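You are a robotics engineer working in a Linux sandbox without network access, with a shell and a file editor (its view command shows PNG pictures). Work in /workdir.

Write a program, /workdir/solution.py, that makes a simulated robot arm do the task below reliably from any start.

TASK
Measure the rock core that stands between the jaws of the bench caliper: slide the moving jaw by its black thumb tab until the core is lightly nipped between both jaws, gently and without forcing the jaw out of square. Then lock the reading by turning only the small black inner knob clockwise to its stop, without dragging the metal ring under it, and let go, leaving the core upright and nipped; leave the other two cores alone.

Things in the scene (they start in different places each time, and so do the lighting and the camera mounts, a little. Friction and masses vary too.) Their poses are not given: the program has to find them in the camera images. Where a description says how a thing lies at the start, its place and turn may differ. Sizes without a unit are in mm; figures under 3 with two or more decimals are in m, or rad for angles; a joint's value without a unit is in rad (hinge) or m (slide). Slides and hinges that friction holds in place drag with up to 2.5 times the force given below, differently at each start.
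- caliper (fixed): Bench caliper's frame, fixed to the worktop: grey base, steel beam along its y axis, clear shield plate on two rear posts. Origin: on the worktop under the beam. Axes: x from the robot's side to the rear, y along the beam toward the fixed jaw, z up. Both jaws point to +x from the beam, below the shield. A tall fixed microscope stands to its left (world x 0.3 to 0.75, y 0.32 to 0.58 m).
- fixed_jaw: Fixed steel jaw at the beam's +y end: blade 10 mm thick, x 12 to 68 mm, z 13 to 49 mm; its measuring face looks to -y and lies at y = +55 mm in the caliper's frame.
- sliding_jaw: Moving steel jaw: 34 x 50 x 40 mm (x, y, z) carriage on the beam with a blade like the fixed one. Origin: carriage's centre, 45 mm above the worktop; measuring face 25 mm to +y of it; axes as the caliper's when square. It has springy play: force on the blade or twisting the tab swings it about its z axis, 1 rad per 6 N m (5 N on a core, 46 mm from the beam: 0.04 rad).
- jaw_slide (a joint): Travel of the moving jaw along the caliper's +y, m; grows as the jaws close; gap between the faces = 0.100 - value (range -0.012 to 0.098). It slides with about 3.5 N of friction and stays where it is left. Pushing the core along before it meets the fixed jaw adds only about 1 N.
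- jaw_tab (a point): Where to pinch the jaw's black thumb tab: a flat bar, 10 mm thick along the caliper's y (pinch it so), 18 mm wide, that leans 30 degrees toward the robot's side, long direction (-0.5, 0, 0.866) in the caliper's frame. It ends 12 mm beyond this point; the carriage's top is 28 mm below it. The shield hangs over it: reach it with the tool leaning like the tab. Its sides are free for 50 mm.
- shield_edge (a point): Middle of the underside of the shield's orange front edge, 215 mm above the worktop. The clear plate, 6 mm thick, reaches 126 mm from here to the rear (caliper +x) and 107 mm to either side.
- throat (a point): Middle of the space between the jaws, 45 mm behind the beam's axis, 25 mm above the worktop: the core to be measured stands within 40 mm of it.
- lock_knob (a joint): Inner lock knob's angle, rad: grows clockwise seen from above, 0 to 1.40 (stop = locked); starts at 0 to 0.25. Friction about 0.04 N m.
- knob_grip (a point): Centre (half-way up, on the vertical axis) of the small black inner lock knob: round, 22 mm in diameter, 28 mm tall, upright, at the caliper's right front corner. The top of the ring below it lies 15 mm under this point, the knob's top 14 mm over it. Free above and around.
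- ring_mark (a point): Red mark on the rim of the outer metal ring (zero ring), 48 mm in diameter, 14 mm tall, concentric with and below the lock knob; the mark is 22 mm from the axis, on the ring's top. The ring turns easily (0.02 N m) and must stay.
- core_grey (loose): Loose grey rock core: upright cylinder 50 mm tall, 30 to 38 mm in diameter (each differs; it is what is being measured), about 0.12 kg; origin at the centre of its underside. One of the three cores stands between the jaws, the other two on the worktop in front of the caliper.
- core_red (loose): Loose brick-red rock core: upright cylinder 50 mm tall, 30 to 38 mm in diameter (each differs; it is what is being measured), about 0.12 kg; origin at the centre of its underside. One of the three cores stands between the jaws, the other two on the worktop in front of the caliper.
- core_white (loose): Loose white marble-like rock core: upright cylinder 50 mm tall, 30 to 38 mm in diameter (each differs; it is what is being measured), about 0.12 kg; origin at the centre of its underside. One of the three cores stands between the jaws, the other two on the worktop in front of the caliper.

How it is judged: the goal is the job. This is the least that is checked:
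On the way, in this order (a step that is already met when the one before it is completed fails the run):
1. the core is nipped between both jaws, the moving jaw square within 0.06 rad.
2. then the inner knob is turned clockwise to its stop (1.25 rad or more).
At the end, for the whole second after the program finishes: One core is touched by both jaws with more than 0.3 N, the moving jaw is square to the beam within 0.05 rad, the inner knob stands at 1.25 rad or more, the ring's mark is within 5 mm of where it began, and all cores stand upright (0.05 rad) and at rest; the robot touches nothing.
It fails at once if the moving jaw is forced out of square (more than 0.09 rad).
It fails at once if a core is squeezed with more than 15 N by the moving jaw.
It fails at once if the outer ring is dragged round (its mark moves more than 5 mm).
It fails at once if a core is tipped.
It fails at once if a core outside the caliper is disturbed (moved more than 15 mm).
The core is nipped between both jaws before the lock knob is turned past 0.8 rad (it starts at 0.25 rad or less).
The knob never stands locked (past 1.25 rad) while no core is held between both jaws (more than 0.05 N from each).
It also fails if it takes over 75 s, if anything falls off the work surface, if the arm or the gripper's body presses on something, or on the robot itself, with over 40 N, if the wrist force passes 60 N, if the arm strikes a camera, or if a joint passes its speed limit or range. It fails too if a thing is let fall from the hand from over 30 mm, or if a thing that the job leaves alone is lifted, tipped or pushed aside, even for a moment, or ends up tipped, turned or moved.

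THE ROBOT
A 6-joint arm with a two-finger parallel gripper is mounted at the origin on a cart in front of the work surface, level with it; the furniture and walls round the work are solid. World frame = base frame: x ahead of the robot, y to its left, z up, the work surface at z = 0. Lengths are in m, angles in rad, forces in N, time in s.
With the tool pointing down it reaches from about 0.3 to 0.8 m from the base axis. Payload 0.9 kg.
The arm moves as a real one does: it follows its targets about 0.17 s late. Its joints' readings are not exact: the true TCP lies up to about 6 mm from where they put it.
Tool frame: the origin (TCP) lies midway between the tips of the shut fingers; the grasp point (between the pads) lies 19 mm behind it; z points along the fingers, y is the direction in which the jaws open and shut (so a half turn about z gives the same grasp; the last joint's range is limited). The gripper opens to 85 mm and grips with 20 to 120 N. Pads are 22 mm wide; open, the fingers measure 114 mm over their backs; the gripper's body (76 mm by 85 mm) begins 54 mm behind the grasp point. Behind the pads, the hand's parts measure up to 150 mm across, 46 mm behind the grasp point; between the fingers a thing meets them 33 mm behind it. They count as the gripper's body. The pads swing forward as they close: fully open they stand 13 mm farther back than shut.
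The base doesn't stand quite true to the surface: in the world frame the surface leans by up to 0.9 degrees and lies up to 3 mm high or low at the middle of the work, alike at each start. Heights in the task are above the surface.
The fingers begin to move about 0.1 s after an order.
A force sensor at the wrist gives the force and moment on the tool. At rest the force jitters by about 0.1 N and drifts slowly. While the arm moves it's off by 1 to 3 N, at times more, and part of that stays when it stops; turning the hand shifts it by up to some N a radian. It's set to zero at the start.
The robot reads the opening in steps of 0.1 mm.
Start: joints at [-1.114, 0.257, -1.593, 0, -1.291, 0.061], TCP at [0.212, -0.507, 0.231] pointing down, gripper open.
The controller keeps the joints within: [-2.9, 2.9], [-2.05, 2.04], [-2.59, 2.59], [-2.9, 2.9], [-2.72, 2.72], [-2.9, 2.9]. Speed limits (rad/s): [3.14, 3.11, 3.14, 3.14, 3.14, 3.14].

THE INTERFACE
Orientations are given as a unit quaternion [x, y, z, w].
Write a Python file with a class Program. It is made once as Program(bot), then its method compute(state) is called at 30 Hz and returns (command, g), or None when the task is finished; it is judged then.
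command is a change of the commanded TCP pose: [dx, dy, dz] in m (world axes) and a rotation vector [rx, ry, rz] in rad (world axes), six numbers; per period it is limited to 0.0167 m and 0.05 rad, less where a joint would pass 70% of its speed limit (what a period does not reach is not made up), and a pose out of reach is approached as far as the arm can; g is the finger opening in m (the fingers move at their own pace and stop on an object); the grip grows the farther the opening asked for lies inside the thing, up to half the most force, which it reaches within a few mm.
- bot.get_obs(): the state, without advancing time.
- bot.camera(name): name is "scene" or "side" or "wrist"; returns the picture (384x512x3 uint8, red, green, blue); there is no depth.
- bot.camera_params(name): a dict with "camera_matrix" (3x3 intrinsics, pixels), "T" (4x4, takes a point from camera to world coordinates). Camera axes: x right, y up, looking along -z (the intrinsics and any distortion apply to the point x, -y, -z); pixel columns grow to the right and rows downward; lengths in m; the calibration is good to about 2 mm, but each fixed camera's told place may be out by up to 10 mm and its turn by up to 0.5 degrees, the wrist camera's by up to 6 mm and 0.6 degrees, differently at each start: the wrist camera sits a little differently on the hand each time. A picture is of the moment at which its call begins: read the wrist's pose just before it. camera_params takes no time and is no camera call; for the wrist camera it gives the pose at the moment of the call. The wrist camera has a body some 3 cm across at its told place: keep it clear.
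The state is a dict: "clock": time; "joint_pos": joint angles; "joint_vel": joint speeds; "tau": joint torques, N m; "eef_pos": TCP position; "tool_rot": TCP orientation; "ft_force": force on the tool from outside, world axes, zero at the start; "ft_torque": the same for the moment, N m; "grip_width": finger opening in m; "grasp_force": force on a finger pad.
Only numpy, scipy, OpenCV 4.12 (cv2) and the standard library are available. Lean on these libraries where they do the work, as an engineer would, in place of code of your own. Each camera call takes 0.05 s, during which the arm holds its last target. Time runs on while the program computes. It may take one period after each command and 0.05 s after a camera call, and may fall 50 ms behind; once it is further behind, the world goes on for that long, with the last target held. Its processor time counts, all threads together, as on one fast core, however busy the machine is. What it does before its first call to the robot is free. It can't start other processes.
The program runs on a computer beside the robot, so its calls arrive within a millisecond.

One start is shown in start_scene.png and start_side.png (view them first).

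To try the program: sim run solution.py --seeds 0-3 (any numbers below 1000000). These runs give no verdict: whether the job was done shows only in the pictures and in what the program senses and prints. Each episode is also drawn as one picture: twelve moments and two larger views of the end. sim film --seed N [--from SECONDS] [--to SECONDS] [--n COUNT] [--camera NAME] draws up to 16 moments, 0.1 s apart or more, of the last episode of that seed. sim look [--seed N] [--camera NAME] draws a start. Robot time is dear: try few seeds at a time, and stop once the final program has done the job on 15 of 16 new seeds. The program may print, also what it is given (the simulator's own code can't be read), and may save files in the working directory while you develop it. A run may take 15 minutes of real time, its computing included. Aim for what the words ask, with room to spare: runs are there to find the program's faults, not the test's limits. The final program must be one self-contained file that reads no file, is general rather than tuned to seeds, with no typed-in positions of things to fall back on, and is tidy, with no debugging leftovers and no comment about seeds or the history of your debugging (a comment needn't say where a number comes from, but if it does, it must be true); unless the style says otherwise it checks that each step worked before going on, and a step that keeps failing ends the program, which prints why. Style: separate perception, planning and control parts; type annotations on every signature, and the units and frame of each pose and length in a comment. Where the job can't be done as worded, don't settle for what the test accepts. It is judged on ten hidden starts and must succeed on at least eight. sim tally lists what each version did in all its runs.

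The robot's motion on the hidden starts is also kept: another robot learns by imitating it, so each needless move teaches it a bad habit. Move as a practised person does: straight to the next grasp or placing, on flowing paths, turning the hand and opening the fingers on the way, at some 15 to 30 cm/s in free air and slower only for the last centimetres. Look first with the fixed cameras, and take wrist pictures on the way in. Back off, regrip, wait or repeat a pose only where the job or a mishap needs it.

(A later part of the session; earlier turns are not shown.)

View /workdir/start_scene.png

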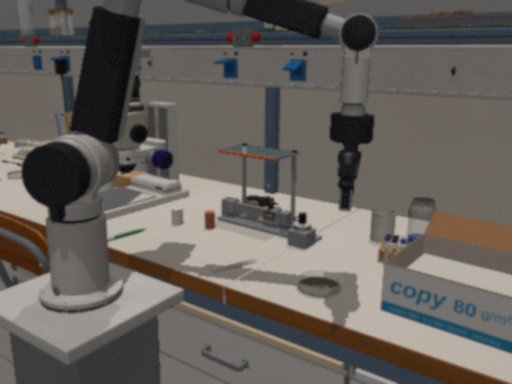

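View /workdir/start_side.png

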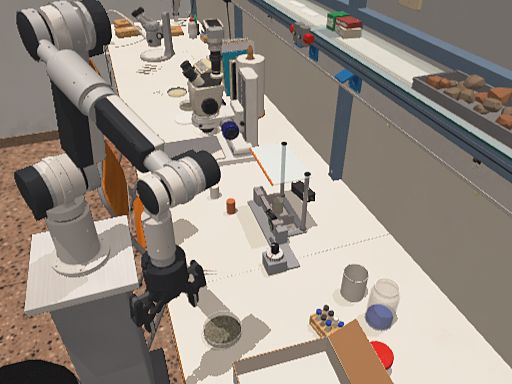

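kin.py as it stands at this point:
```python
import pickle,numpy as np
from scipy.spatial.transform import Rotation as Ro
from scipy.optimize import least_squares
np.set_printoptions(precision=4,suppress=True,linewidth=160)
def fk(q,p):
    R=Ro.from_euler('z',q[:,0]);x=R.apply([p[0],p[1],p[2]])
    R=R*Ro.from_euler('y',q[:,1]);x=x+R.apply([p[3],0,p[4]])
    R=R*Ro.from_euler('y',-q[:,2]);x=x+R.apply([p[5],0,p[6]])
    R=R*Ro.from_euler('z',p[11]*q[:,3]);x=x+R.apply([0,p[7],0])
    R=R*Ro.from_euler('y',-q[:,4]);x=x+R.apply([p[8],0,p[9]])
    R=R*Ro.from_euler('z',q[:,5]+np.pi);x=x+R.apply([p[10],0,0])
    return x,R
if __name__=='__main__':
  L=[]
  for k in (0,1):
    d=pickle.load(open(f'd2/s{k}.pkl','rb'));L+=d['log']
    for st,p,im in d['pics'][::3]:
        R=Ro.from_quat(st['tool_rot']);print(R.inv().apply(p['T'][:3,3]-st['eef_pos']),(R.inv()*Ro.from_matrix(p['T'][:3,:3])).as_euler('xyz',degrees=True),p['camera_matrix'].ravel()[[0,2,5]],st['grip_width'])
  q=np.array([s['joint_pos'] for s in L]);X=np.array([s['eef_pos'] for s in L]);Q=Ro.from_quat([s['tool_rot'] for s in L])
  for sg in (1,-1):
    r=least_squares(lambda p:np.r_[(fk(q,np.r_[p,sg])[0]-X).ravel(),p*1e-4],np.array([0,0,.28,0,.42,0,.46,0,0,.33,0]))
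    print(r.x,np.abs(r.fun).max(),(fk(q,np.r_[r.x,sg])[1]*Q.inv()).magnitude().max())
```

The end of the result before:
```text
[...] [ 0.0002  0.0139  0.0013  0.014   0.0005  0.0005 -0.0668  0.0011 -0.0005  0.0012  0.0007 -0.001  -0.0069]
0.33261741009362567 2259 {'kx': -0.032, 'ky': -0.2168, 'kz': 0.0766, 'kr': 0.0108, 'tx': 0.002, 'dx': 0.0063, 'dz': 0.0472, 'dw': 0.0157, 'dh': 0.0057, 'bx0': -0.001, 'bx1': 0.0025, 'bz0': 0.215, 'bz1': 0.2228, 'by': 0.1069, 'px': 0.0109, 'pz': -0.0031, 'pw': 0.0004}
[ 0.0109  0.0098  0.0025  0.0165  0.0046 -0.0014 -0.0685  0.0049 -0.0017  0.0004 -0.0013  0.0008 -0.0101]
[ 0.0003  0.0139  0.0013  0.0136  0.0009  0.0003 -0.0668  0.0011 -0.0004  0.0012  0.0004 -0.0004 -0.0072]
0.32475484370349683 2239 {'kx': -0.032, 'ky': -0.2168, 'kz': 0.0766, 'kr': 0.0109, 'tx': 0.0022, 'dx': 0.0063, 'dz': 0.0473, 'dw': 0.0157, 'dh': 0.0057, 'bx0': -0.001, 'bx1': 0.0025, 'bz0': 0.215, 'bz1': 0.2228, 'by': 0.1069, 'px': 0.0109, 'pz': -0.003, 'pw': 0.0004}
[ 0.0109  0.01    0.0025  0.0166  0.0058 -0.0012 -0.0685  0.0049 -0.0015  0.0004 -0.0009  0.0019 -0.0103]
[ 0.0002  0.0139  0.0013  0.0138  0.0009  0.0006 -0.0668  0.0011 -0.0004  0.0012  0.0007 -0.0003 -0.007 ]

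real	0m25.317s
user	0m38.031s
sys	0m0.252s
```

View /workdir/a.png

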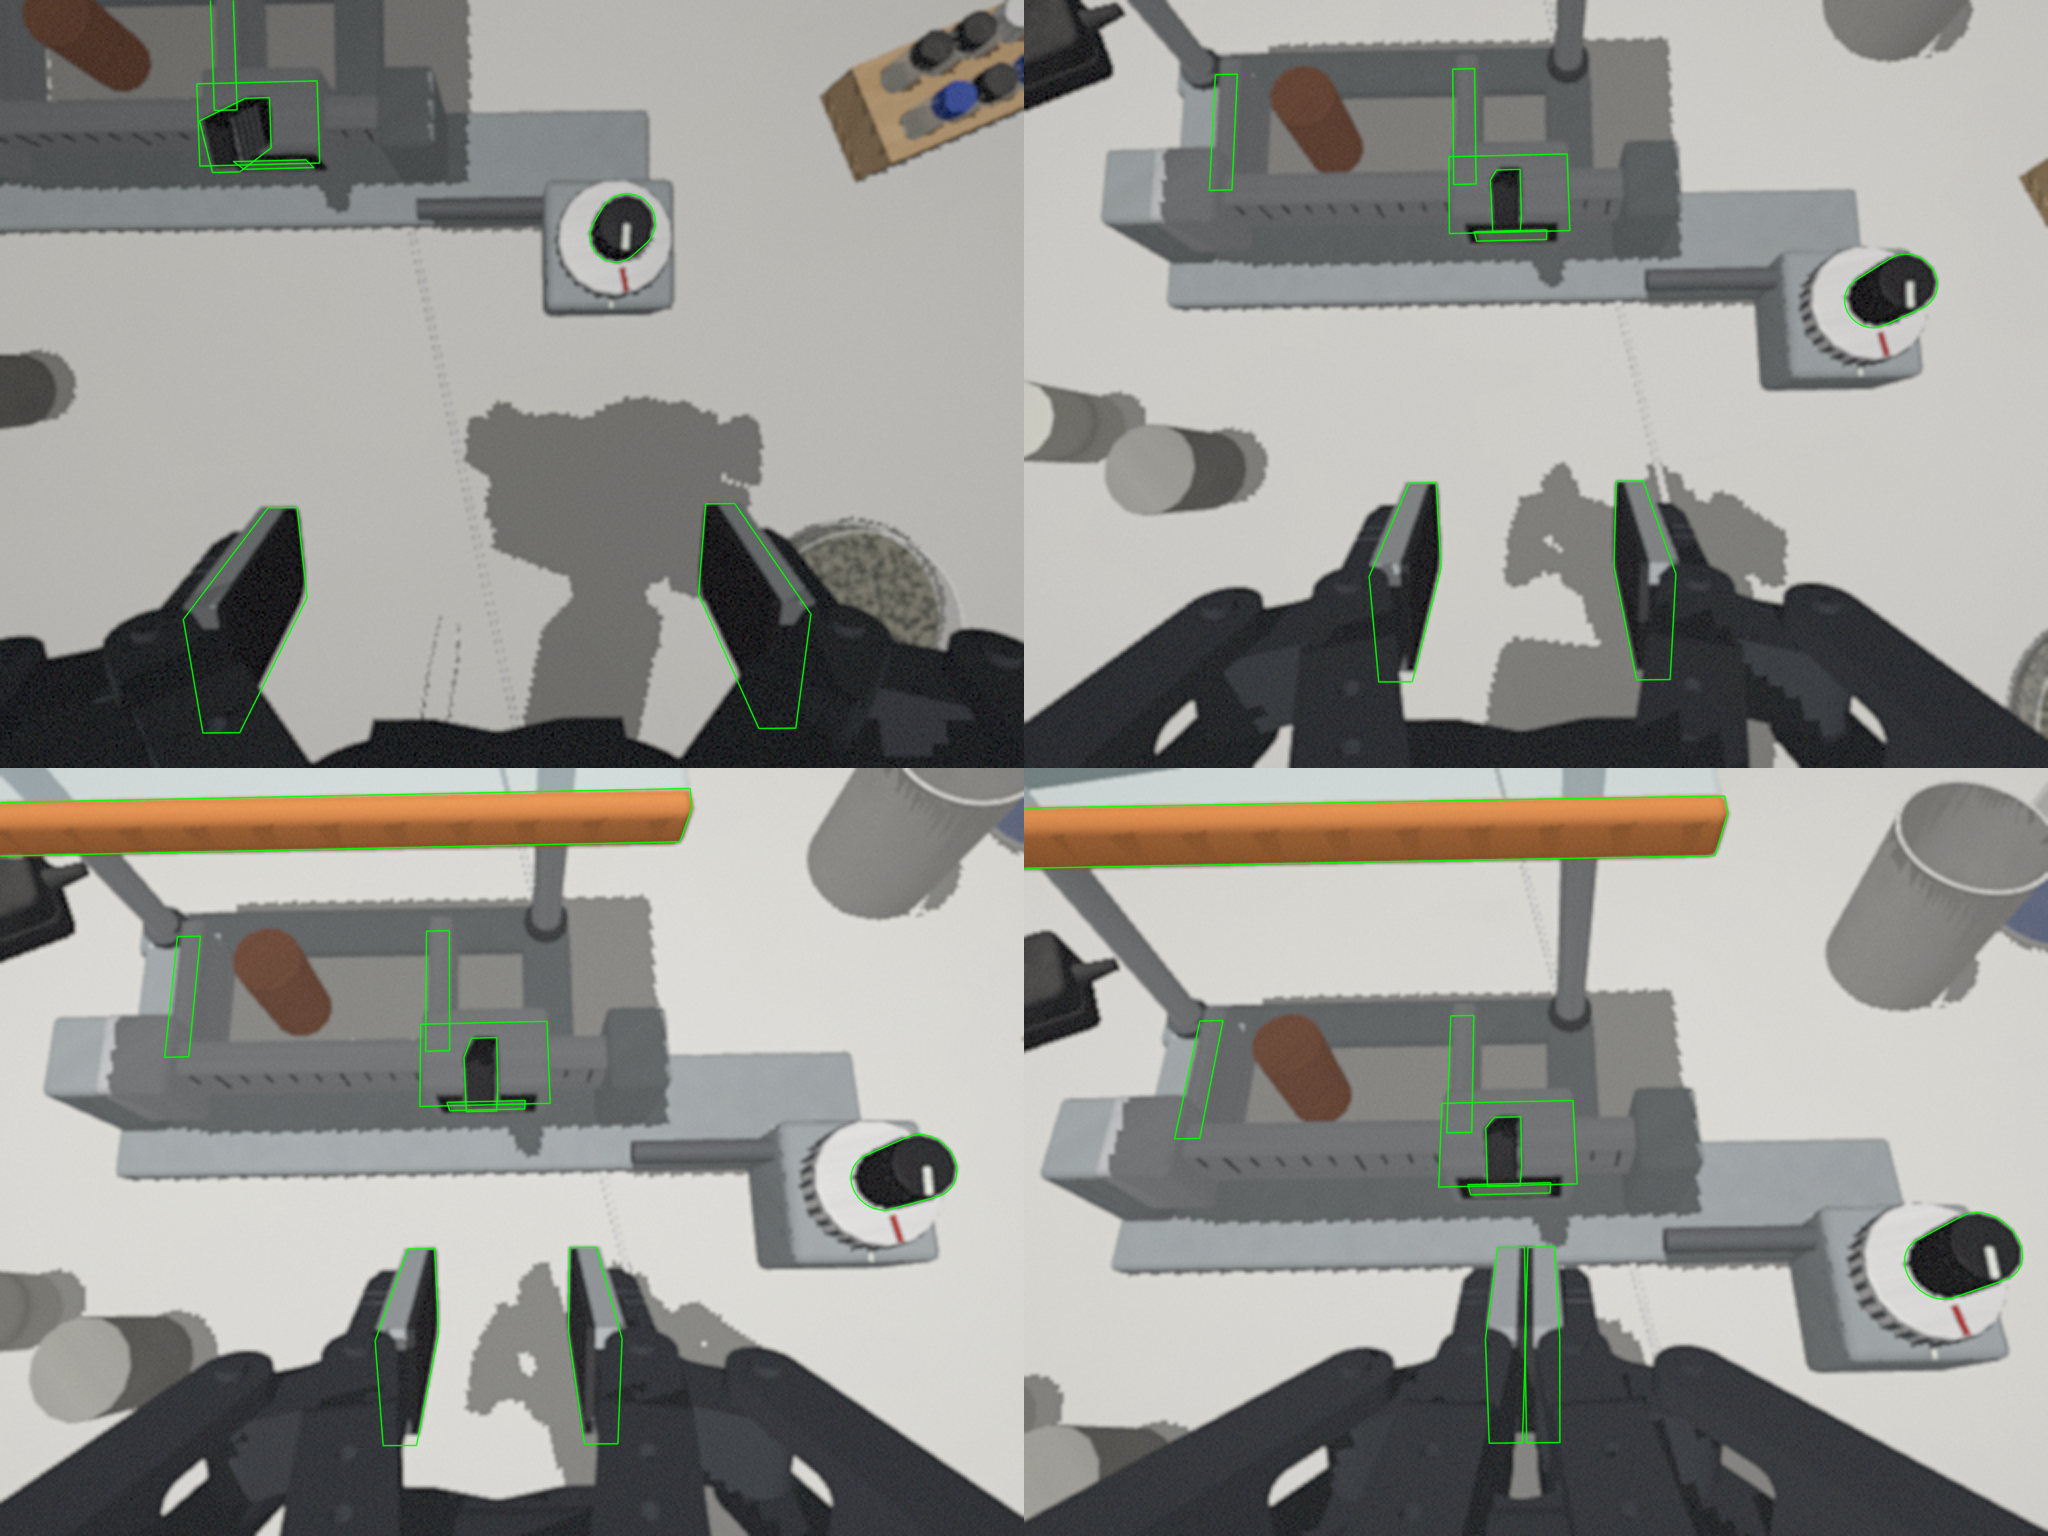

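```bash
cd /workdir; cat > k2.py <<'E'
from kin import *
import itertools
p=np.array([0,.0126,.2706,0,.4097,0,.4628,-.0459,0,.3079,0,1])
def ik(x,R,q):
    def f(q):
        a,b=fk(q[None],p);return np.r_[a[0]-x,(b*R.inv()).as_rotvec()[0]*.3]
    return least_squares(f,q).x
for lean in (30,35,38,42):
  th=np.radians(lean);d=.008
  cam=np.array([.003+(d-.1433)*np.sin(th)+.071*np.cos(th),.093+(.1433-d)*np.cos(th)+.071*np.sin(th)])
  print(lean,cam,np.linalg.norm(cam-[0,.223]))
  rows=[]
  for X,Y,a in itertools.product((.49,.55,.62),(-.12,-.03,.07),(-.22,-.1,0,.1,.22)):
    C=Ro.from_euler('z',a);R=C*Ro.from_euler('y',-th)*Ro.from_euler('x',np.pi);q=np.array([0,0,-2.2,0,-.5,0]);Q=[]
    for y in np.linspace(-.08,0,6):
        q=ik(np.array([X,Y,0])+C.apply([.003,y,.093])+R.apply([0,0,d]),R,q);Q.append(q)
    Q=np.array(Q);rows.append([X,Y,a,abs(Q[:,4]).min(),abs(Q[:,3]).max(),abs(np.diff(Q[:,3])).max()/.016,Q[:,2].min()])
  rows=np.array(rows);print(rows[np.argsort(-rows[:,5])[:4]],rows[:,4].max(),rows[:,6].min())
E
python3 k2.py
```

```text
30 [-0.0032  0.2457] 0.022892688083385654
[[ 0.49   -0.03   -0.22    0.2473  0.5836  5.8554 -2.3695]
 [ 0.49   -0.03   -0.1     0.2481  0.3015  5.8309 -2.3482]
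 [ 0.49    0.07    0.      0.2482  0.5471  5.8289 -2.3564]
 [ 0.49    0.07    0.1     0.2487  0.3067  5.7507 -2.3386]] 0.8125769903473543 -2.414366054170142
35 [-0.0164  0.2446] 0.027112133645267867
[[ 0.49   -0.03   -0.1     0.0929  0.8146 16.6387 -2.4519]
 [ 0.49    0.07    0.      0.0932  1.1691 16.543  -2.4607]
 [ 0.49    0.07    0.1     0.0936  0.8272 16.4113 -2.4427]
 [ 0.49   -0.03   -0.22    0.0919  1.1933 15.8346 -2.474 ]] 1.2392973436265562 -2.504830216938766
38 [-0.0244  0.2433] 0.03172121483295017
[[ 0.49    0.07    0.1     0.0004  1.8808 49.6469 -2.4863]
 [ 0.49   -0.12   -0.22    0.0026  0.7807 47.9893 -2.4442]
 [ 0.55    0.07    0.      0.0048  2.3838 43.3264 -2.3511]
 [ 0.55    0.07    0.1     0.0006  1.6522 42.885  -2.3447]] 2.5332630057032537 -2.544813443897074
42 [-0.0348  0.2411] 0.039178690705317765
[[  0.62     0.07     0.       0.0027   3.5954 164.6684  -2.1693]
 [  0.62    -0.03    -0.1      0.0025   2.9658 153.4405  -2.1764]
 [  0.55     0.07     0.       0.0052   2.4859  53.8394  -2.2597]
 [  0.55     0.07     0.1      0.0036   1.7315  52.2124  -2.2527]] 4.252028019134235 -2.5027811054578937
```

```bash
cd /workdir; cat > p1.py <<'E'
"""Nip a rock core in the bench caliper, then turn the lock knob to its stop.

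Units are m, rad, N and s; picture positions are in pixels (column, row).
Frames: "world" is the robot's base, "tool" has its origin at the TCP, and "caliper" has its origin
on the worktop under the beam, x to the rear, y toward the fixed jaw and z up.
"""
from __future__ import annotations

from collections import deque
from dataclasses import dataclass
from typing import Any, Callable, Generator, Iterator, Optional, Sequence

import cv2
import numpy as np
from scipy.interpolate import BSpline
from scipy.ndimage import map_coordinates
from scipy.optimize import approx_fprime
from scipy.spatial.transform import Rotation

Array = np.ndarray
Command = tuple[Array, float]  # change of the TCP pose (m, rad; world axes), finger opening (m)


class StepFailed(Exception):
    """A step did not work; the message says why."""


@dataclass(frozen=True)
class Pose:
    """A frame within a parent frame."""

    pos: Array  # m, parent frame
    rot: Rotation  # own axes to the parent's

    def apply(self, points: Any) -> Array:
        """Points (m) from this frame to the parent frame."""
        return self.rot.apply(points) + self.pos


def box(xs: Sequence[float], ys: Sequence[float], zs: Sequence[float]) -> Array:
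    """Corners (m) of a box with the given bounds (m)."""
    return np.array([[x, y, z] for x in xs for y in ys for z in zs])


# ---------------------------------------------------------------------------------------------
# The caliper's build, in m in the caliper frame
# ---------------------------------------------------------------------------------------------

EDGE_CENTRE = np.array([-0.0235, 0.0, 0.219])  # of the shield's orange edge strip
EDGE_HALF_SIZE = np.array([0.0018, 0.107, 0.0039])
KNOB_CENTRE = np.array([-0.0563, -0.2168, 0.0766])
KNOB_RADIUS, KNOB_HALF_HEIGHT = 0.011, 0.014
KNOB_STOP = 1.40  # rad, clockwise from above; at 0 the knob's white line points along -x
FULL_GAP = 0.100  # between the jaws at zero travel
CORE_DIAMETERS = (0.030, 0.038)
# The moving jaw's parts, at zero travel.
TAB_POINT = np.array([-0.0221, -0.070, 0.093])
TAB_ALONG, TAB_ACROSS = np.array([-0.5, 0.0, 0.866]), np.array([0.866, 0.0, 0.5])
TAB_CORNERS = np.array([TAB_POINT + across * TAB_ACROSS + [0.0, side, 0.0] + along * TAB_ALONG
                        for across in (-0.009, 0.009) for side in (-0.005, 0.005)
                        for along in (0.012, -(0.028 + 0.5 * across) / 0.866)])
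DISPLAY_CORNERS = box([-0.018], [-0.0857, -0.0543], [0.0416, 0.0530])

EDGE_CORNERS = EDGE_CENTRE + box(*np.outer(EDGE_HALF_SIZE, [-1, 1]))
KNOB_RIMS = KNOB_CENTRE + np.array([[KNOB_RADIUS * np.cos(a), KNOB_RADIUS * np.sin(a), z]
                                    for a in np.arange(24) * np.pi / 12
                                    for z in (-KNOB_HALF_HEIGHT, KNOB_HALF_HEIGHT)])


def pad_corners(opening: float, side: int) -> Array:
    """Corners (m, tool frame) of the finger pad on the +y or -y side at an opening (m)."""
    tip = np.sqrt(0.0575 ** 2 - (opening / 2 - 0.0057) ** 2) - 0.0597  # the pads swing on a link
    face = opening / 2 + 0.0004
    return box([-0.011, 0.011], [side * face, side * (face + 0.0061)], [tip, tip - 0.0375])


# ---------------------------------------------------------------------------------------------
# Perception
# ---------------------------------------------------------------------------------------------

CAMERA_TO_OPTICAL = np.array([1.0, -1.0, -1.0])


@dataclass(frozen=True)
class View:
    """A picture and the robot's state when it was taken."""

    image: Array  # RGB
    intrinsics: Array  # pixels
    camera: Array  # 4x4, camera to world as told (m)
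    tool: Pose  # world
    opening: float  # m

    def on_level(self, pixels: Array, height: float) -> Array:
        """Points (m, world) where the pixels' rays meet the level plane at a height (m, world)."""
        rays = np.c_[pixels, np.ones(len(pixels))] @ np.linalg.inv(self.intrinsics).T
        rays = rays * CAMERA_TO_OPTICAL @ self.camera[:3, :3].T
        return self.camera[:3, 3] + rays * (height - self.camera[2, 3]) / rays[:, 2:]


def shield_edges(view: View) -> list[Array]:
    """Orange strips that could be the shield's edge, each as x, y (m) and yaw (rad) in the world."""
    mask = cv2.inRange(cv2.cvtColor(view.image, cv2.COLOR_RGB2HSV), (5, 115, 65), (20, 255, 255))
    count, labels, stats, _ = cv2.connectedComponentsWithStats(mask)
    found = []
    for label in range(1, count):
        left, top, width, height, area = stats[label]
        if not 20 <= area <= 600:
            continue
        pixels = np.argwhere(labels[top:top + height, left:left + width] == label)[:, ::-1] + [left, top]
        middle = pixels.mean(axis=0)
        axes = np.linalg.svd(pixels - middle, full_matrices=False)[2]
        along, across = axes @ (pixels - middle).T
        ends = view.on_level(middle + np.outer([along.min(), along.max()], axes[0]), EDGE_CENTRE[2])
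        centre, span = ends.mean(axis=0), (ends[1] - ends[0]) * np.sign(ends[1, 1] - ends[0, 1])
        yaw = np.arctan2(-span[0], span[1])
        strip_like = across.std() < 2.0 and abs(np.linalg.norm(span) - 2 * EDGE_HALF_SIZE[1]) < 0.035
        faces_robot = centre[0] > 0.3 and np.hypot(*centre[:2]) < 0.8 and abs(yaw) < 0.7
        if strip_like and faces_robot:
            found.append(np.array([centre[0], centre[1], yaw]))
    return found


def locate_caliper(side: View, scene: View) -> Optional[Pose]:
    """Rough caliper pose (world) from the fixed cameras, or None if they don't single one out."""
    sharp, blurred = shield_edges(side), shield_edges(scene)
    agreed = [0.7 * a + 0.3 * b for a in sharp for b in blurred
              if np.hypot(*(a - b)[:2]) < 0.06 and abs(a[2] - b[2]) < 0.12]
    candidates = agreed or sharp or blurred
    if len(candidates) != 1:
        return None
    x, y, yaw = candidates[0]
    rot = Rotation.from_euler("z", yaw)
    return Pose(np.array([x, y, EDGE_CENTRE[2]]) - rot.apply(EDGE_CENTRE), rot)


def darkness(image: Array) -> Array:
    """Contrast measure for black parts, alike in light and in shadow."""
    return -np.log(cv2.cvtColor(image, cv2.COLOR_RGB2GRAY).astype(np.float32) + 25.0)


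def orangeness(image: Array) -> Array:
    """Contrast measure for the shield's edge."""
    red, blue = image[..., 0].astype(np.float32), image[..., 2].astype(np.float32)
    return 1.5 * (red - blue) / (red + blue + 20.0)


def sample(picture: Array, pixels: Array) -> Array:
    """A one-channel picture's values at fractional pixels."""
    return map_coordinates(picture, [pixels[..., 1], pixels[..., 0]], order=1, mode="nearest")


@dataclass(frozen=True)
class Shape:
    """A convex piece whose outline shows in the wrist camera."""

    corners: Array  # m, in the frame of its carrier
    inside: float = 1.0  # +1 if the contrast measure is higher inside the outline, -1 if lower
    shows: Callable[[Array], bool] = lambda normal: True  # by a side's outward normal in the picture


@dataclass(frozen=True)
class Outline:
    """Samples along the expected outline of a part."""

    points: Array  # m, in the frame of the part's carrier
    pixels: Array
    normals: Array  # in the picture, toward the higher contrast measure


class CaliperTracker:
    """Kalman filter that fits the outlines of known parts to wrist pictures.

    The finger pads are fitted too. That calibrates the camera's mount, so the caliper is found
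    relative to the fingers and the arm's own errors drop out.
    """

    POSITION, TURN, TRAVEL = slice(0, 3), slice(3, 6), 6  # caliper (m, rad; world), jaw (m)
    MOUNT_SHIFT, MOUNT_TURN = slice(7, 10), slice(10, 13)  # camera's error (m, rad; its own axes)
    FIRST_SPREAD = [0.012, 0.012, 0.004, 0.008, 0.008, 0.03, 0.010] + [0.003] * 3 + [0.005] * 3
    DRIFT = [0.003] * 3 + [0.004] * 3 + [0.0] * 7  # from the arm's errors, per root metre moved
    EDGE_NOISE = 1.5  # pixels
    LEAST_CONTRAST = 0.17
    BORDER = 6  # pixels

    def __init__(self, rough: Pose) -> None:
        self.state = np.r_[rough.pos, rough.rot.as_rotvec(), np.zeros(7)]
        self.covariance = np.diag(np.square(self.FIRST_SPREAD))
        self.last_place: Optional[Array] = None  # of the TCP at the last picture (m, world)

    @property
    def caliper(self) -> Pose:
        """The caliper's pose in the world."""
        return Pose(self.state[self.POSITION].copy(), Rotation.from_rotvec(self.state[self.TURN]))

    @property
    def travel(self) -> float:
        """The moving jaw's travel (m)."""
        return float(self.state[self.TRAVEL])

    def jaw_moved(self, distance: float) -> None:
        """Note that the hand has slid the jaw by about this distance (m)."""
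        self.state[self.TRAVEL] += distance
        self.covariance[self.TRAVEL, self.TRAVEL] += 0.003 ** 2

    def update(self, view: View, wanted: Sequence[str]) -> set[str]:
        """Refine the estimate with the wanted parts; returns those that were found."""
        if self.last_place is not None:
            self.covariance += np.diag(np.square(self.DRIFT)) * np.linalg.norm(view.tool.pos - self.last_place)
        self.last_place = view.tool.pos
        pads = [Shape(pad_corners(view.opening, side), shows=lambda n, s=side: n[1] < -0.9 or n[0] * s < -0.8)
                for side in (-1, 1)]
        jaw = [Shape(TAB_CORNERS, shows=lambda n: n[1] < 0.5), Shape(DISPLAY_CORNERS, inside=-1.0)]
        parts = {"pads": ("tool", pads), "knob": ("caliper", [Shape(KNOB_RIMS)]),
                 "edge": ("caliper", [Shape(EDGE_CORNERS)]), "jaw": ("jaw", jaw)}
        dark = darkness(view.image)
        return {name for name in wanted
                if self._fit(view, orangeness(view.image) if name == "edge" else dark, *parts[name])}

    def knob_angle(self, view: View) -> Optional[float]:
        """The knob's angle (rad) from the white line on its top, or None if that doesn't show."""
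        angles, radii = np.arange(-0.5, 2.0, 0.02), np.linspace(0.004, 0.009, 8)
        spokes = np.c_[-np.cos(angles), np.sin(angles), np.zeros_like(angles)]
        points = KNOB_CENTRE + [0.0, 0.0, KNOB_HALF_HEIGHT] + radii[:, None, None] * spokes
        pixels = self._project(self.state, view, "caliper", points.reshape(-1, 3))
        light = -sample(darkness(view.image), pixels).reshape(len(radii), -1).mean(axis=0)
        light -= np.median(light)
        if light.max() < 0.25:
            return None
        return float(np.average(angles, weights=np.maximum(light - 0.6 * light.max(), 0.0)))

    def _project(self, state: Array, view: View, carrier: str, points: Array) -> Array:
        """Pixels of points (m) in the frame of the "tool", the "caliper" or its "jaw"."""
        if carrier == "tool":
            world = view.tool.apply(points)
        else:
            slid = points + [0.0, state[self.TRAVEL] if carrier == "jaw" else 0.0, 0.0]
            world = slid @ cv2.Rodrigues(state[self.TURN])[0].T + state[self.POSITION]
        told = (world - view.camera[:3, 3]) @ view.camera[:3, :3]
        optical = (told - state[self.MOUNT_SHIFT]) @ cv2.Rodrigues(state[self.MOUNT_TURN])[0] * CAMERA_TO_OPTICAL
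        return optical[:, :2] / np.maximum(optical[:, 2:], 0.005) @ view.intrinsics[:2, :2] + view.intrinsics[:2, 2]

    def _outline(self, view: View, carrier: str, shapes: Sequence[Shape]) -> Optional[Outline]:
        """Where the shapes' outlines are expected, or None if they are largely out of the picture."""
        points, normals = [], []
        for shape in shapes:
            corners = self._project(self.state, view, carrier, shape.corners)
            hull = cv2.convexHull(corners.astype(np.float32), returnPoints=False).ravel()
            for a, b in zip(hull, np.roll(hull, -1)):
                step = corners[b] - corners[a]
                length = np.linalg.norm(step)
                outward = np.array([step[1], -step[0]]) / length
                if shape.shows(outward):
                    count = int(np.clip(length / 2.5, 1, 16))
                    shares = (np.arange(count)[:, None] + 0.5) / count
                    points.extend(shape.corners[a] + shares * (shape.corners[b] - shape.corners[a]))
                    normals.extend([-shape.inside * outward] * count)
        pixels = self._project(self.state, view, carrier, np.array(points))
        size = np.array(view.image.shape[1::-1])
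        seen = np.all((pixels > self.BORDER) & (pixels < size - self.BORDER), axis=1)
        if seen.mean() < (0.45 if shapes[0].corners is EDGE_CORNERS else 0.95):
            return None
        return Outline(np.array(points)[seen], pixels[seen], np.array(normals)[seen])

    def _fit(self, view: View, contrast: Array, carrier: str, shapes: Sequence[Shape]) -> bool:
        """Find one part near its expected place and fold it into the estimate."""
        outline = self._outline(view, carrier, shapes)
        if outline is None:
            return False
        jacobian = approx_fprime(self.state, lambda s: self._project(s, view, carrier, outline.points).ravel(), 1e-6)
        jacobian = jacobian.reshape(len(outline.points), 2, -1)
        middle = jacobian.mean(axis=0)
        reach = np.clip(3.5 * np.sqrt(np.diag(middle @ self.covariance @ middle.T)), 4, 45).astype(int)
        shift, strength = self._best_shift(contrast, outline, reach)
        if strength < self.LEAST_CONTRAST:
            return False

        probes = np.arange(-3.0, 3.01, 0.1)  # pixels along each normal
        line = outline.pixels + shift + probes[:, None, None] * outline.normals
        rise = sample(contrast, line + 0.8 * outline.normals) - sample(contrast, line - 0.8 * outline.normals)
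        peak = rise.argmax(axis=0)
        sharp = (rise.max(axis=0) > 0.05) & (peak > 0) & (peak < len(probes) - 1)
        if sharp.mean() < 0.5:
            return False
        misses = (probes[peak] + outline.normals @ shift)[sharp]
        slopes = np.einsum("nk,nks->ns", outline.normals, jacobian)[sharp]

        weights = np.full(len(misses), self.EDGE_NOISE ** -2)
        prior = np.linalg.inv(self.covariance)
        for _ in range(5):  # reweighted, so that stray edges count for little
            covariance = np.linalg.inv(prior + slopes.T * weights @ slopes)
            change = covariance @ (slopes.T * weights @ misses)
            left = misses - slopes @ change
            weights = self.EDGE_NOISE ** -2 / (1.0 + (left / 0.8) ** 2)
        if np.median(np.abs(left)) > 1.0:
            return False
        self.state, self.covariance = self.state + change, covariance
        return True

    @staticmethod
    def _best_shift(contrast: Array, outline: Outline, reach: Array) -> tuple[Array, float]:
        """The shift (pixels, within reach) that best lays the outline on edges, and their contrast."""
        window = (2 * int(reach[0]) + 1, 2 * int(reach[1]) + 1)
        score = np.zeros(window[::-1], np.float32)
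        for pixel, normal in zip(outline.pixels, outline.normals):
            high, low = (cv2.getRectSubPix(contrast, window, tuple(pixel + s * normal)) for s in (1.5, -1.5))
            score += np.clip(high - low, -0.3, 0.5)
        _, best, _, place = cv2.minMaxLoc(score)
        return np.array(place) - reach, best / len(outline.pixels)
E
cat > tp.py <<'E'
import pickle,glob,time
from p1 import *
np.set_printoptions(precision=4,suppress=True,linewidth=170)
def mk(st,p,im): return View(im,p['camera_matrix'],p['T'],Pose(st['eef_pos'],Rotation.from_quat(st['tool_rot'])),st['grip_width'])
for f in sorted(glob.glob('data/*')):
    d=pickle.load(open(f,'rb'));t=time.time();P=locate_caliper(*[mk(d['st'],d[n+'_p'],d[n]) for n in('side','scene')]);print(P.pos,P.rot.as_rotvec(),time.time()-t)
for f in sorted(glob.glob('d2/*')):
    d=pickle.load(open(f,'rb'));st=d['log'][0]
    T=CaliperTracker(locate_caliper(*[mk(st,*d['fx'][n]) for n in('side','scene')]));print(T.state)
    for i in (1,3,4,5,6,2):
        v=mk(*d['pics'][i]);t=time.time();s=T.update(v,('pads','knob','edge','jaw')[i==6:]);print(i,T.state,sorted(s),T.knob_angle(v),round(time.time()-t,3))
    print(np.sqrt(np.diag(T.covariance)))
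E
python3 tp.py
```

```text
[ 0.6258 -0.119   0.    ] [ 0.      0.     -0.1933] 0.05093097686767578
[0.5997 0.0004 0.    ] [0.     0.     0.1815] 0.04024457931518555
[0.54   0.0277 0.    ] [ 0.      0.     -0.1621] 0.00876617431640625
[ 0.5427 -0.0745  0.    ] [0.    0.    0.047] 0.019846200942993164
[ 0.6245 -0.11    0.    ] [ 0.      0.     -0.1528] 0.006752490997314453
[0.5347 0.0571 0.    ] [ 0.     0.    -0.073] 0.03284311294555664
[ 0.6258 -0.119   0.      0.      0.     -0.1933  0.      0.      0.      0.      0.      0.      0.    ]
1 [ 0.6348 -0.1088 -0.002   0.0027 -0.0019 -0.1877  0.     -0.0021  0.0037  0.0003  0.0019  0.0003  0.0009] ['knob', 'pads'] 0.21012341083327027 0.042
3 [ 0.6321 -0.1087 -0.001   0.0043 -0.0012 -0.1731  0.0024 -0.0022  0.0033  0.0005  0.0043 -0.0006  0.0003] ['jaw', 'knob', 'pads'] -0.007038986025122983 0.025
4 [ 0.6332 -0.1095  0.0004  0.0049 -0.0019 -0.1713  0.002  -0.0022  0.0032  0.0005  0.0055 -0.0006 -0.001 ] ['jaw', 'knob', 'pads'] -0.15030456186989352 0.028
5 [ 0.6327 -0.11    0.0004  0.005  -0.0022 -0.1698  0.0022 -0.0024  0.0032  0.0004  0.0062 -0.0017 -0.0011] ['jaw', 'knob', 'pads'] -0.16273652080975134 0.02
6 [ 0.6323 -0.1102  0.0004  0.0042 -0.0017 -0.1689  0.0024 -0.0025  0.0031  0.0004  0.0064 -0.0024 -0.0011] ['jaw', 'knob'] -0.16248009313946643 0.019
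2 [ 0.6306 -0.109   0.0009  0.0068 -0.0022 -0.1694  0.0023 -0.0022  0.003   0.0005  0.0073 -0.0012 -0.0021] ['jaw', 'knob', 'pads'] 0.24522608895449644 0.023
[0.0008 0.0007 0.0011 0.0041 0.0054 0.0033 0.0006 0.0004 0.0005 0.0003 0.0034 0.0025 0.0021]
[ 0.5427 -0.0745  0.      0.      0.      0.047   0.      0.      0.      0.      0.      0.      0.    ]
1 [ 0.5499 -0.0589 -0.0012  0.0019 -0.0013  0.0521  0.     -0.0004  0.0005 -0.0014  0.0006  0.0005  0.0019] ['knob', 'pads'] 0.29873793099867046 0.015
3 [ 0.5504 -0.0595 -0.001   0.0042 -0.0015  0.0555  0.0041 -0.0004  0.0002 -0.0014  0.0026  0.0008  0.0025] ['jaw', 'knob', 'pads'] 0.12293740240381087 0.019
4 [ 0.5514 -0.0603  0.0003  0.0043 -0.0018  0.0572  0.0035 -0.0005  0.0001 -0.0014  0.0038  0.0004  0.0014] ['jaw', 'knob', 'pads'] -0.024416956941319824 0.018
5 [ 0.5519 -0.0611 -0.0003  0.0026 -0.0033  0.0563  0.004  -0.0005  0.     -0.0014  0.0049  0.0001  0.001 ] ['jaw', 'knob', 'pads'] -0.040731285953275645 0.017
6 [ 0.5514 -0.0615 -0.0006  0.0007 -0.0021  0.0567  0.0041 -0.0006  0.     -0.0014  0.0048 -0.0004  0.0009] ['jaw', 'knob'] -0.042065383977190285 0.012
2 [ 0.5498 -0.0601  0.001   0.0049 -0.0019  0.0573  0.0038 -0.0004 -0.0002 -0.0013  0.0065  0.0008  0.0003] ['jaw', 'knob', 'pads'] 0.2844390026018657 0.019
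[0.0009 0.0006 0.0011 0.004  0.0056 0.0034 0.0006 0.0004 0.0005 0.0002 0.0034 0.0025 0.0022]
```

```bash
cd /workdir; python3 - <<'E'
s=open('p1.py').read()
s=s.replace('''@dataclass(frozen=True)
class Outline:''','''@dataclass(frozen=True)
class Part:
    """Shapes that are looked for together."""

    carrier: str  # what they move with: "tool", "caliper" or "jaw"
    shapes: Sequence[Shape]
    contrast: Callable[[Array], Array] = darkness
    least_seen: float = 0.95  # share of the outline that must lie within the picture


@dataclass(frozen=True)
class Outline:''')
a=s.index('        parts = {"pads"');b=s.index('    def knob_angle')
s=s[:a]+'''        parts = {"pads": Part("tool", pads), "knob": Part("caliper", [Shape(KNOB_RIMS)]),
                 "edge": Part("caliper", [Shape(EDGE_CORNERS)], orangeness, 0.25), "jaw": Part("jaw", jaw)}
        return {name for name in wanted if self._fit(view, parts[name])}

'''+s[b:]
s=s.replace('''def _outline(self, view: View, carrier: str, shapes: Sequence[Shape])''','def _outline(self, view: View, part: Part)').replace("Where the shapes' outlines are expected, or None if they are largely","Where a part's outline is expected, or None if too much of it is")
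s=s.replace('for shape in shapes:','for shape in part.shapes:').replace('view, carrier, shape.corners','view, part.carrier, shape.corners').replace('view, carrier, np.array(points)','view, part.carrier, np.array(points)')
s=s.replace('(0.45 if shapes[0].corners is EDGE_CORNERS else 0.95)','part.least_seen').replace('view: View, contrast: Array, carrier: str, shapes: Sequence[Shape])','view: View, part: Part)').replace('self._outline(view, carrier, shapes)','self._outline(view, part)')
s=s.replace('''        jacobian = approx_fprime(self.state, lambda s: self._project(s, view, carrier, outline.points).ravel(), 1e-6)
''','''        contrast = part.contrast(view.image)
        jacobian = approx_fprime(
            self.state, lambda state: self._project(state, view, part.carrier, outline.points).ravel(), 1e-6)
''')
s=s.replace('[0.0, 0.0, KNOB_HALF_HEIGHT] + radii','[0.0, 0.0, KNOB_LINE_HEIGHT] + radii').replace('KNOB_STOP =','KNOB_LINE_HEIGHT = 0.0155  # of the raised white line, over the knob\'s centre\nKNOB_STOP =')
open('p1.py','w').write(s)
E
python3 tp.py | tail -16
cat > p2.py <<'E'


# ---------------------------------------------------------------------------------------------
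# Planning
# ---------------------------------------------------------------------------------------------

PERIOD = 1 / 30
TRAVEL_OPENING = 0.040  # clears both the tab and the knob
TAB_LEAN = np.radians(32.0)  # more would straighten the wrist, less brings the camera to the shield
TAB_DEPTH = 0.005  # of the TCP past the tab point: a fingertip pinch keeps the camera over the shield
KNOB_DEPTH = 0.005  # of the TCP under the knob's centre: the tips stay 10 mm above the ring
POINTING_DOWN = Rotation.from_euler("x", np.pi)  # wrist camera to the rear


def tab_grasp(caliper: Pose, travel: float) -> Pose:
    """TCP pose (world) that pinches the tab of a jaw at this travel (m)."""
    rot = caliper.rot * Rotation.from_euler("y", -TAB_LEAN) * POINTING_DOWN
    return Pose(caliper.apply(TAB_POINT + [0.0, travel, 0.0]) + rot.apply([0.0, 0.0, TAB_DEPTH]), rot)


def knob_grasp(caliper: Pose) -> Pose:
    """TCP pose (world) that pinches the knob from above."""
    return Pose(caliper.apply(KNOB_CENTRE - [0.0, 0.0, KNOB_DEPTH]), caliper.rot * POINTING_DOWN)


def behind(pose: Pose, distance: float) -> Array:
    """The point (m, world) a distance (m) back along the fingers of a TCP pose (world)."""
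    return pose.apply([0.0, 0.0, -distance])


def smoothstep(share: Any) -> Any:
    """An easing from 0 to 1 as the share goes from 0 to 1."""
    share = np.clip(share, 0.0, 1.0)
    return share * share * (3.0 - 2.0 * share)


@dataclass(frozen=True)
class Path:
    """TCP targets, one per control period."""

    points: Array  # m, world
    rots: Rotation  # tool to world
    left: Array  # m of the path still to go

    @staticmethod
    def through(start: Pose, corners: Sequence[Array], goal: Pose, turn: tuple[float, float] = (0.0, 0.0),
                speed: float = 0.28, last_speed: float = 0.06) -> Path:
        """A flowing path from start to goal (world) that rounds the corners (m, world).

        The hand turns from turn[0] m after the start until turn[1] m before the goal. It moves at
        up to `speed` (m/s), and at up to `last_speed` over the last two centimetres.
        """
        acceleration = 0.7  # m/s^2
        controls = np.array([start.pos, *corners, goal.pos])
        degree = min(2, len(controls) - 1)
        knots = np.r_[[0.0] * degree, np.linspace(0.0, 1.0, len(controls) - degree + 1), [1.0] * degree]
        curve = BSpline(knots, controls, degree)(np.linspace(0.0, 1.0, 400))
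        steps = np.linalg.norm(np.diff(curve, axis=0), axis=1)
        done = np.r_[0.0, np.cumsum(steps)]
        left = done[-1] - done
        speeds = np.sqrt(np.minimum.reduce([
            np.full_like(done, speed ** 2), 2 * acceleration * done, acceleration * left,
            last_speed ** 2 + acceleration * np.maximum(left - 0.02, 0.0)]))
        times = np.r_[0.0, np.cumsum(2 * steps / (speeds[1:] + speeds[:-1]))]
        ticks = np.arange(1, np.ceil(times[-1] / PERIOD) + 1) * PERIOD
        along = np.interp(ticks, times, done)
        turned = smoothstep((along - turn[0]) / (done[-1] - turn[0] - turn[1]))
        rots = Rotation.from_rotvec(np.outer(turned, (goal.rot * start.rot.inv()).as_rotvec())) * start.rot
        return Path(np.column_stack([np.interp(ticks, times, axis) for axis in curve.T]), rots, done[-1] - along)


def path_to_tab(start: Pose, grasp: Pose) -> Path:
    """Across the front of the shield and in along the tab (poses in the world)."""
    return Path.through(start, [behind(grasp, 0.17), behind(grasp, 0.04)], grasp, turn=(0.0, 0.09))


def path_to_knob(start: Pose, grasp: Pose, caliper: Pose) -> Path:
    """Off the tab, along the front of the shield, upright beside it, and down (poses in the world)."""
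    over_knob = behind(grasp, 0.075)
    corners = [behind(start, 0.06), over_knob + caliper.rot.apply([-0.02, 0.02, 0.0]), behind(grasp, 0.04)]
    return Path.through(start, corners, grasp, turn=(0.09, 0.035), speed=0.24)


# ---------------------------------------------------------------------------------------------
# Control
# ---------------------------------------------------------------------------------------------

class Arm:
    """The robot's latest state, and the targets that commands have built up."""

    def __init__(self, bot: Any) -> None:
        self.bot = bot
        self.state: dict[str, Any] = bot.get_obs()
        self.target = self.pose  # TCP, world
        self.opening = float(self.state["grip_width"])  # asked for, m

    @property
    def pose(self) -> Pose:
        """The TCP's pose in the world, as the joints give it."""
        return Pose(np.array(self.state["eef_pos"]), Rotation.from_quat(self.state["tool_rot"]))

    @property
    def wrench(self) -> Array:
        """Force (N) and moment (N m) on the tool, world axes."""
        return np.r_[self.state["ft_force"], self.state["ft_torque"]]

    def view(self, camera: str) -> View:
        """Take a picture."""
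        self.state = self.bot.get_obs()
        params = self.bot.camera_params(camera)
        return View(self.bot.camera(camera), np.array(params["camera_matrix"]), np.array(params["T"]),
                    self.pose, self.state["grip_width"])

    def command(self, target: Pose) -> Command:
        """The command that makes this pose (world) the TCP's target."""
        change = np.r_[target.pos - self.target.pos, (target.rot * self.target.rot.inv()).as_rotvec()]
        self.target = target
        return change, self.opening

    def nudge(self, shift: Any = (0.0, 0.0, 0.0), turn: Any = (0.0, 0.0, 0.0)) -> Command:
        """The command that shifts (m) and turns (rad) the target, in world axes."""
        return self.command(Pose(self.target.pos + shift, Rotation.from_rotvec(turn) * self.target.rot))
E
cat > p3x.py <<'E'

import pickle,os
class Program:
    def __init__(s,bot):
        s.arm=Arm(bot);s.g=s.run();s.log=[];s.pics=[];s.ph=''
    def compute(s,st):
        s.arm.state=st;s.log.append((s.ph,st,s.arm.target.pos,s.arm.target.rot.as_quat(),s.arm.opening));c=next(s.g,None)
        if c is None:
            pickle.dump(dict(log=s.log,pics=s.pics,x=s.T.state),open(f'/workdir/d3/s{len(os.listdir("/workdir/d3"))}.pkl','wb'))
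        return c
    def look(s,parts):
        v=s.arm.view('wrist');f=s.T.update(v,parts);s.pics.append((s.ph,v.image,v.intrinsics,v.camera,v.tool.pos,v.tool.rot.as_quat(),v.opening,s.T.state.copy()))
        print(round(s.arm.state['clock'],2),s.ph,sorted(f),s.T.state.round(4).tolist(),s.T.knob_angle(v))
    def follow(s,path,goal,looks,parts):
        g0=goal();off=np.zeros(6);looks=list(looks)
        for p,r,l in zip(path.points,path.rots,path.left):
            if looks and l<looks[0]: looks.pop(0);s.look(parts)
            g=goal();off+=.25*(np.r_[g.pos-g0.pos,(g.rot*g0.rot.inv()).as_rotvec()]-off)
            yield s.arm.command(Pose(p+off[:3],Rotation.from_rotvec(off[3:])*r))
    def wait(s,n):
        for i in range(n): yield s.arm.nudge()
    def close(s,w):
        A=s.arm;A.opening=w+.004;yield from s.wait(12)
        while A.state['grasp_force']<12 and A.opening>w-.004:
            A.opening-=.00015;yield A.nudge()
        yield from s.wait(15)
    def run(s):
        A=s.arm;s.T=T=CaliperTracker(locate_caliper(A.view('side'),A.view('scene')))
        A.opening=TRAVEL_OPENING;s.ph='totab';g=lambda:tab_grasp(T.caliper,T.travel)
        yield from s.follow(path_to_tab(A.target,g()),g,(.2,.14,.09,.05),('pads','knob','edge','jaw'))
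        s.ph='attab';yield from s.wait(12);s.look(());s.ph='close';yield from s.close(.01);s.look(())
        y=T.caliper.rot.apply([0,1,0]);p0=A.target.pos;s.ph='fast'
        while FULL_GAP-T.travel-(A.target.pos-p0)@y>.046: yield A.nudge(y*.03/30)
        s.ph='slow';F=[]
        while FULL_GAP-T.travel-(A.target.pos-p0)@y>.026:
            yield A.nudge(y*.004/30);F.append(-A.wrench[:3]@y)
            if len(F)>30 and F[-1]>np.median(F[15:30])+5.5: break
        s.ph='hold';yield from s.wait(25);s.look(());T.jaw_moved((A.pose.pos-g().pos)@y);print('gap',FULL_GAP-T.travel)
        s.ph='open';A.opening=TRAVEL_OPENING;yield from s.wait(15);s.look(())
        s.ph='off';p=A.target;yield from s.follow(Path.through(p,[],Pose(behind(p,.06),p.rot)),lambda:p,(),());yield from s.wait(8);s.look(('edge','jaw'))
        yield from s.follow(Path.through(A.target,[],Pose(behind(p,.03),p.rot)),lambda:p,(),())
        s.ph='toknob';g=lambda:knob_grasp(T.caliper)
        yield from s.follow(path_to_knob(A.target,g(),T.caliper),g,(.14,.07,.04),('knob',))
        s.ph='atknob';yield from s.wait(12);s.look(());s.ph='close2';yield from s.close(.022);s.look(())
        z=T.caliper.rot.apply([0,0,1]);s.ph='turn';t0=A.wrench[3:]@z
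        for i in range(36): yield A.nudge(turn=-z*.025)
        for i in range(100):
            yield A.nudge(turn=-z*.007)
            if abs(A.wrench[3:]@z-t0)>.3: break
        s.ph='hold2';yield from s.wait(15);s.look(());s.ph='open2';A.opening=TRAVEL_OPENING;yield from s.wait(15)
        p=A.target;yield from s.follow(Path.through(p,[],Pose(behind(p,.06),p.rot)),lambda:p,(),());yield from s.wait(8);s.look(('knob',))
E
mkdir -p d3; cat p1.py p2.py p3x.py > exp.py
cat > cl.py <<'E'
from exp import *
np.set_printoptions(precision=4,suppress=True)
C=Pose(np.zeros(3),Rotation.identity())
def grid(xs,ys,zs): return np.array([[x,y,z] for x in np.linspace(*xs,7) for y in np.linspace(*ys,13) for z in np.linspace(*zs,13)])
H={'cam':grid((.056,.086),(-.01,.02),(-.158,-.128)),'body':grid((-.045,.045),(-.045,.045),(-.32,-.073)),'link':grid((-.02,.02),(-.075,.075),(-.09,-.04))}
def d(P,lo,hi): return np.linalg.norm(np.maximum(np.maximum(lo-P,P-hi),0),axis=1).min()
def chk(n,p):
    print(n,len(p.left)/30,p.left[0],'maxrot',(p.rots[1:]*p.rots[:-1].inv()).magnitude().max(),{k:round(min(d(r.apply(h)+x,np.array([-.0253,-.107,.215]),np.array([.11,.107,.223])) for x,r in zip(p.points,p.rots)),4) for k,h in H.items()})
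for X,Y,a in((.54,.06,.2),(.63,-.12,-.2),(.54,-.12,.2),(.63,.06,-.2)):
    R=Rotation.from_euler('z',a);S=Pose(R.inv().apply([.212-X,-.507-Y,.231]),R.inv()*Rotation.from_quat([.8323,-.5543,0,0]));chk('tab',path_to_tab(S,tab_grasp(C,0)))
p=path_to_knob(tab_grasp(C,.066),knob_grasp(C),C);chk('knob',p);print(np.c_[p.points,p.left][::3])
E
python3 cl.py
```

```text
[ 0.6258 -0.119   0.      0.      0.     -0.1933  0.      0.      0.      0.      0.      0.      0.    ]
1 [ 0.6348 -0.1088 -0.002   0.0027 -0.0019 -0.1877  0.     -0.0021  0.0037  0.0003  0.0019  0.0003  0.0009] ['knob', 'pads'] 0.15305518877020383 0.017
3 [ 0.6321 -0.1087 -0.001   0.0043 -0.0012 -0.1731  0.0024 -0.0022  0.0033  0.0005  0.0043 -0.0006  0.0003] ['jaw', 'knob', 'pads'] 0.03040862278245244 0.017
4 [ 0.6332 -0.1095  0.0004  0.0049 -0.0019 -0.1713  0.002  -0.0022  0.0032  0.0005  0.0055 -0.0006 -0.001 ] ['jaw', 'knob', 'pads'] -0.01881059435428967 0.018
5 [ 0.6328 -0.11   -0.0002  0.0006 -0.004  -0.1701  0.002  -0.0023  0.0033  0.0004  0.0052 -0.0011 -0.0013] ['edge', 'jaw', 'knob', 'pads'] -0.03555534327550997 0.023
6 [ 0.6322 -0.1097  0.0006 -0.     -0.0039 -0.1686  0.0017 -0.0024  0.0033  0.0004  0.0052 -0.0018 -0.0014] ['edge', 'jaw', 'knob'] -0.016464678105539084 0.019
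2 [ 0.631  -0.1095  0.0011  0.002  -0.0055 -0.1694  0.0019 -0.0021  0.003   0.0005  0.0072 -0.0002 -0.0027] ['jaw', 'knob', 'pads'] 0.1584830672040908 0.019
[0.0007 0.0006 0.001  0.0029 0.004  0.003  0.0005 0.0004 0.0005 0.0003 0.0033 0.0024 0.002 ]
[ 0.5427 -0.0745  0.      0.      0.      0.047   0.      0.      0.      0.      0.      0.      0.    ]
1 [ 0.5499 -0.0589 -0.0012  0.0019 -0.0013  0.0521  0.     -0.0004  0.0005 -0.0014  0.0006  0.0005  0.0019] ['knob', 'pads'] 0.23726512708706238 0.015
3 [ 0.5504 -0.0595 -0.001   0.0042 -0.0015  0.0555  0.0041 -0.0004  0.0002 -0.0014  0.0026  0.0008  0.0025] ['jaw', 'knob', 'pads'] 0.148701913304328 0.018
4 [ 0.5514 -0.0603  0.0003  0.0043 -0.0018  0.0572  0.0035 -0.0005  0.0001 -0.0014  0.0038  0.0004  0.0014] ['jaw', 'knob', 'pads'] 0.09327442375828669 0.018
5 [ 0.5521 -0.0612 -0.0008 -0.001  -0.0025  0.0549  0.0037 -0.0004  0.0001 -0.0014  0.0046  0.0007  0.0007] ['edge', 'jaw', 'knob', 'pads'] 0.08009421182475664 0.023
6 [ 0.5512 -0.061  -0.0001 -0.0012 -0.0017  0.0564  0.0034 -0.0005  0.0001 -0.0014  0.0043  0.0002  0.0007] ['edge', 'jaw', 'knob'] 0.09540247672178138 0.017
2 [ 0.5503 -0.0604  0.0011  0.0015 -0.0042  0.0568  0.0034 -0.0002 -0.0002 -0.0013  0.0068  0.002  -0.0005] ['jaw', 'knob', 'pads'] 0.1990194773675236 0.024
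[0.0008 0.0005 0.001  0.003  0.004  0.0031 0.0005 0.0004 0.0005 0.0002 0.0033 0.0024 0.0021]
tab 3.2 0.6673688918294832 maxrot 0.03546839800355138 {'cam': np.float64(0.0111), 'body': np.float64(0.017), 'link': np.float64(0.0419)}
tab 2.9 0.5856682871674638 maxrot 0.03133128798557321 {'cam': np.float64(0.0111), 'body': np.float64(0.0169), 'link': np.float64(0.0419)}
tab 2.6666666666666665 0.5205851957143562 maxrot 0.047540496095323646 {'cam': np.float64(0.0111), 'body': np.float64(0.0169), 'link': np.float64(0.0419)}
tab 3.4 0.7259022150747362 maxrot 0.02442767185816081 {'cam': np.float64(0.0111), 'body': np.float64(0.0169), 'link': np.float64(0.0419)}
knob 1.9666666666666666 0.3025405279294919 maxrot 0.03759865347038191 {'cam': np.float64(0.0117), 'body': np.float64(0.0173), 'link': np.float64(0.033)}
[[-0.0198 -0.004   0.0893  0.3025]
 [-0.0228 -0.0043  0.094   0.2969]
 [-0.0296 -0.0067  0.1046  0.2841]
 [-0.0395 -0.0161  0.1188  0.2642]
 [-0.049  -0.0343  0.1309  0.2403]
 [-0.0558 -0.0561  0.138   0.2163]
 [-0.0606 -0.0793  0.1417  0.1923]
 [-0.0641 -0.103   0.1432  0.1683]
 [-0.067  -0.1269  0.1437  0.1443]
 [-0.0693 -0.1507  0.1433  0.1203]
 [-0.0707 -0.1746  0.1414  0.0963]
 [-0.0699 -0.1961  0.1366  0.0742]
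 [-0.0643 -0.2088  0.1252  0.0555]
 [-0.0599 -0.2132  0.1115  0.0404]
 [-0.0579 -0.2152  0.1003  0.0288]
 [-0.0571 -0.216   0.0922  0.0207]
 [-0.0567 -0.2164  0.0862  0.0146]
 [-0.0564 -0.2167  0.0802  0.0086]
 [-0.0563 -0.2168  0.0745  0.0029]
 [-0.0563 -0.2168  0.0719  0.0003]]
```

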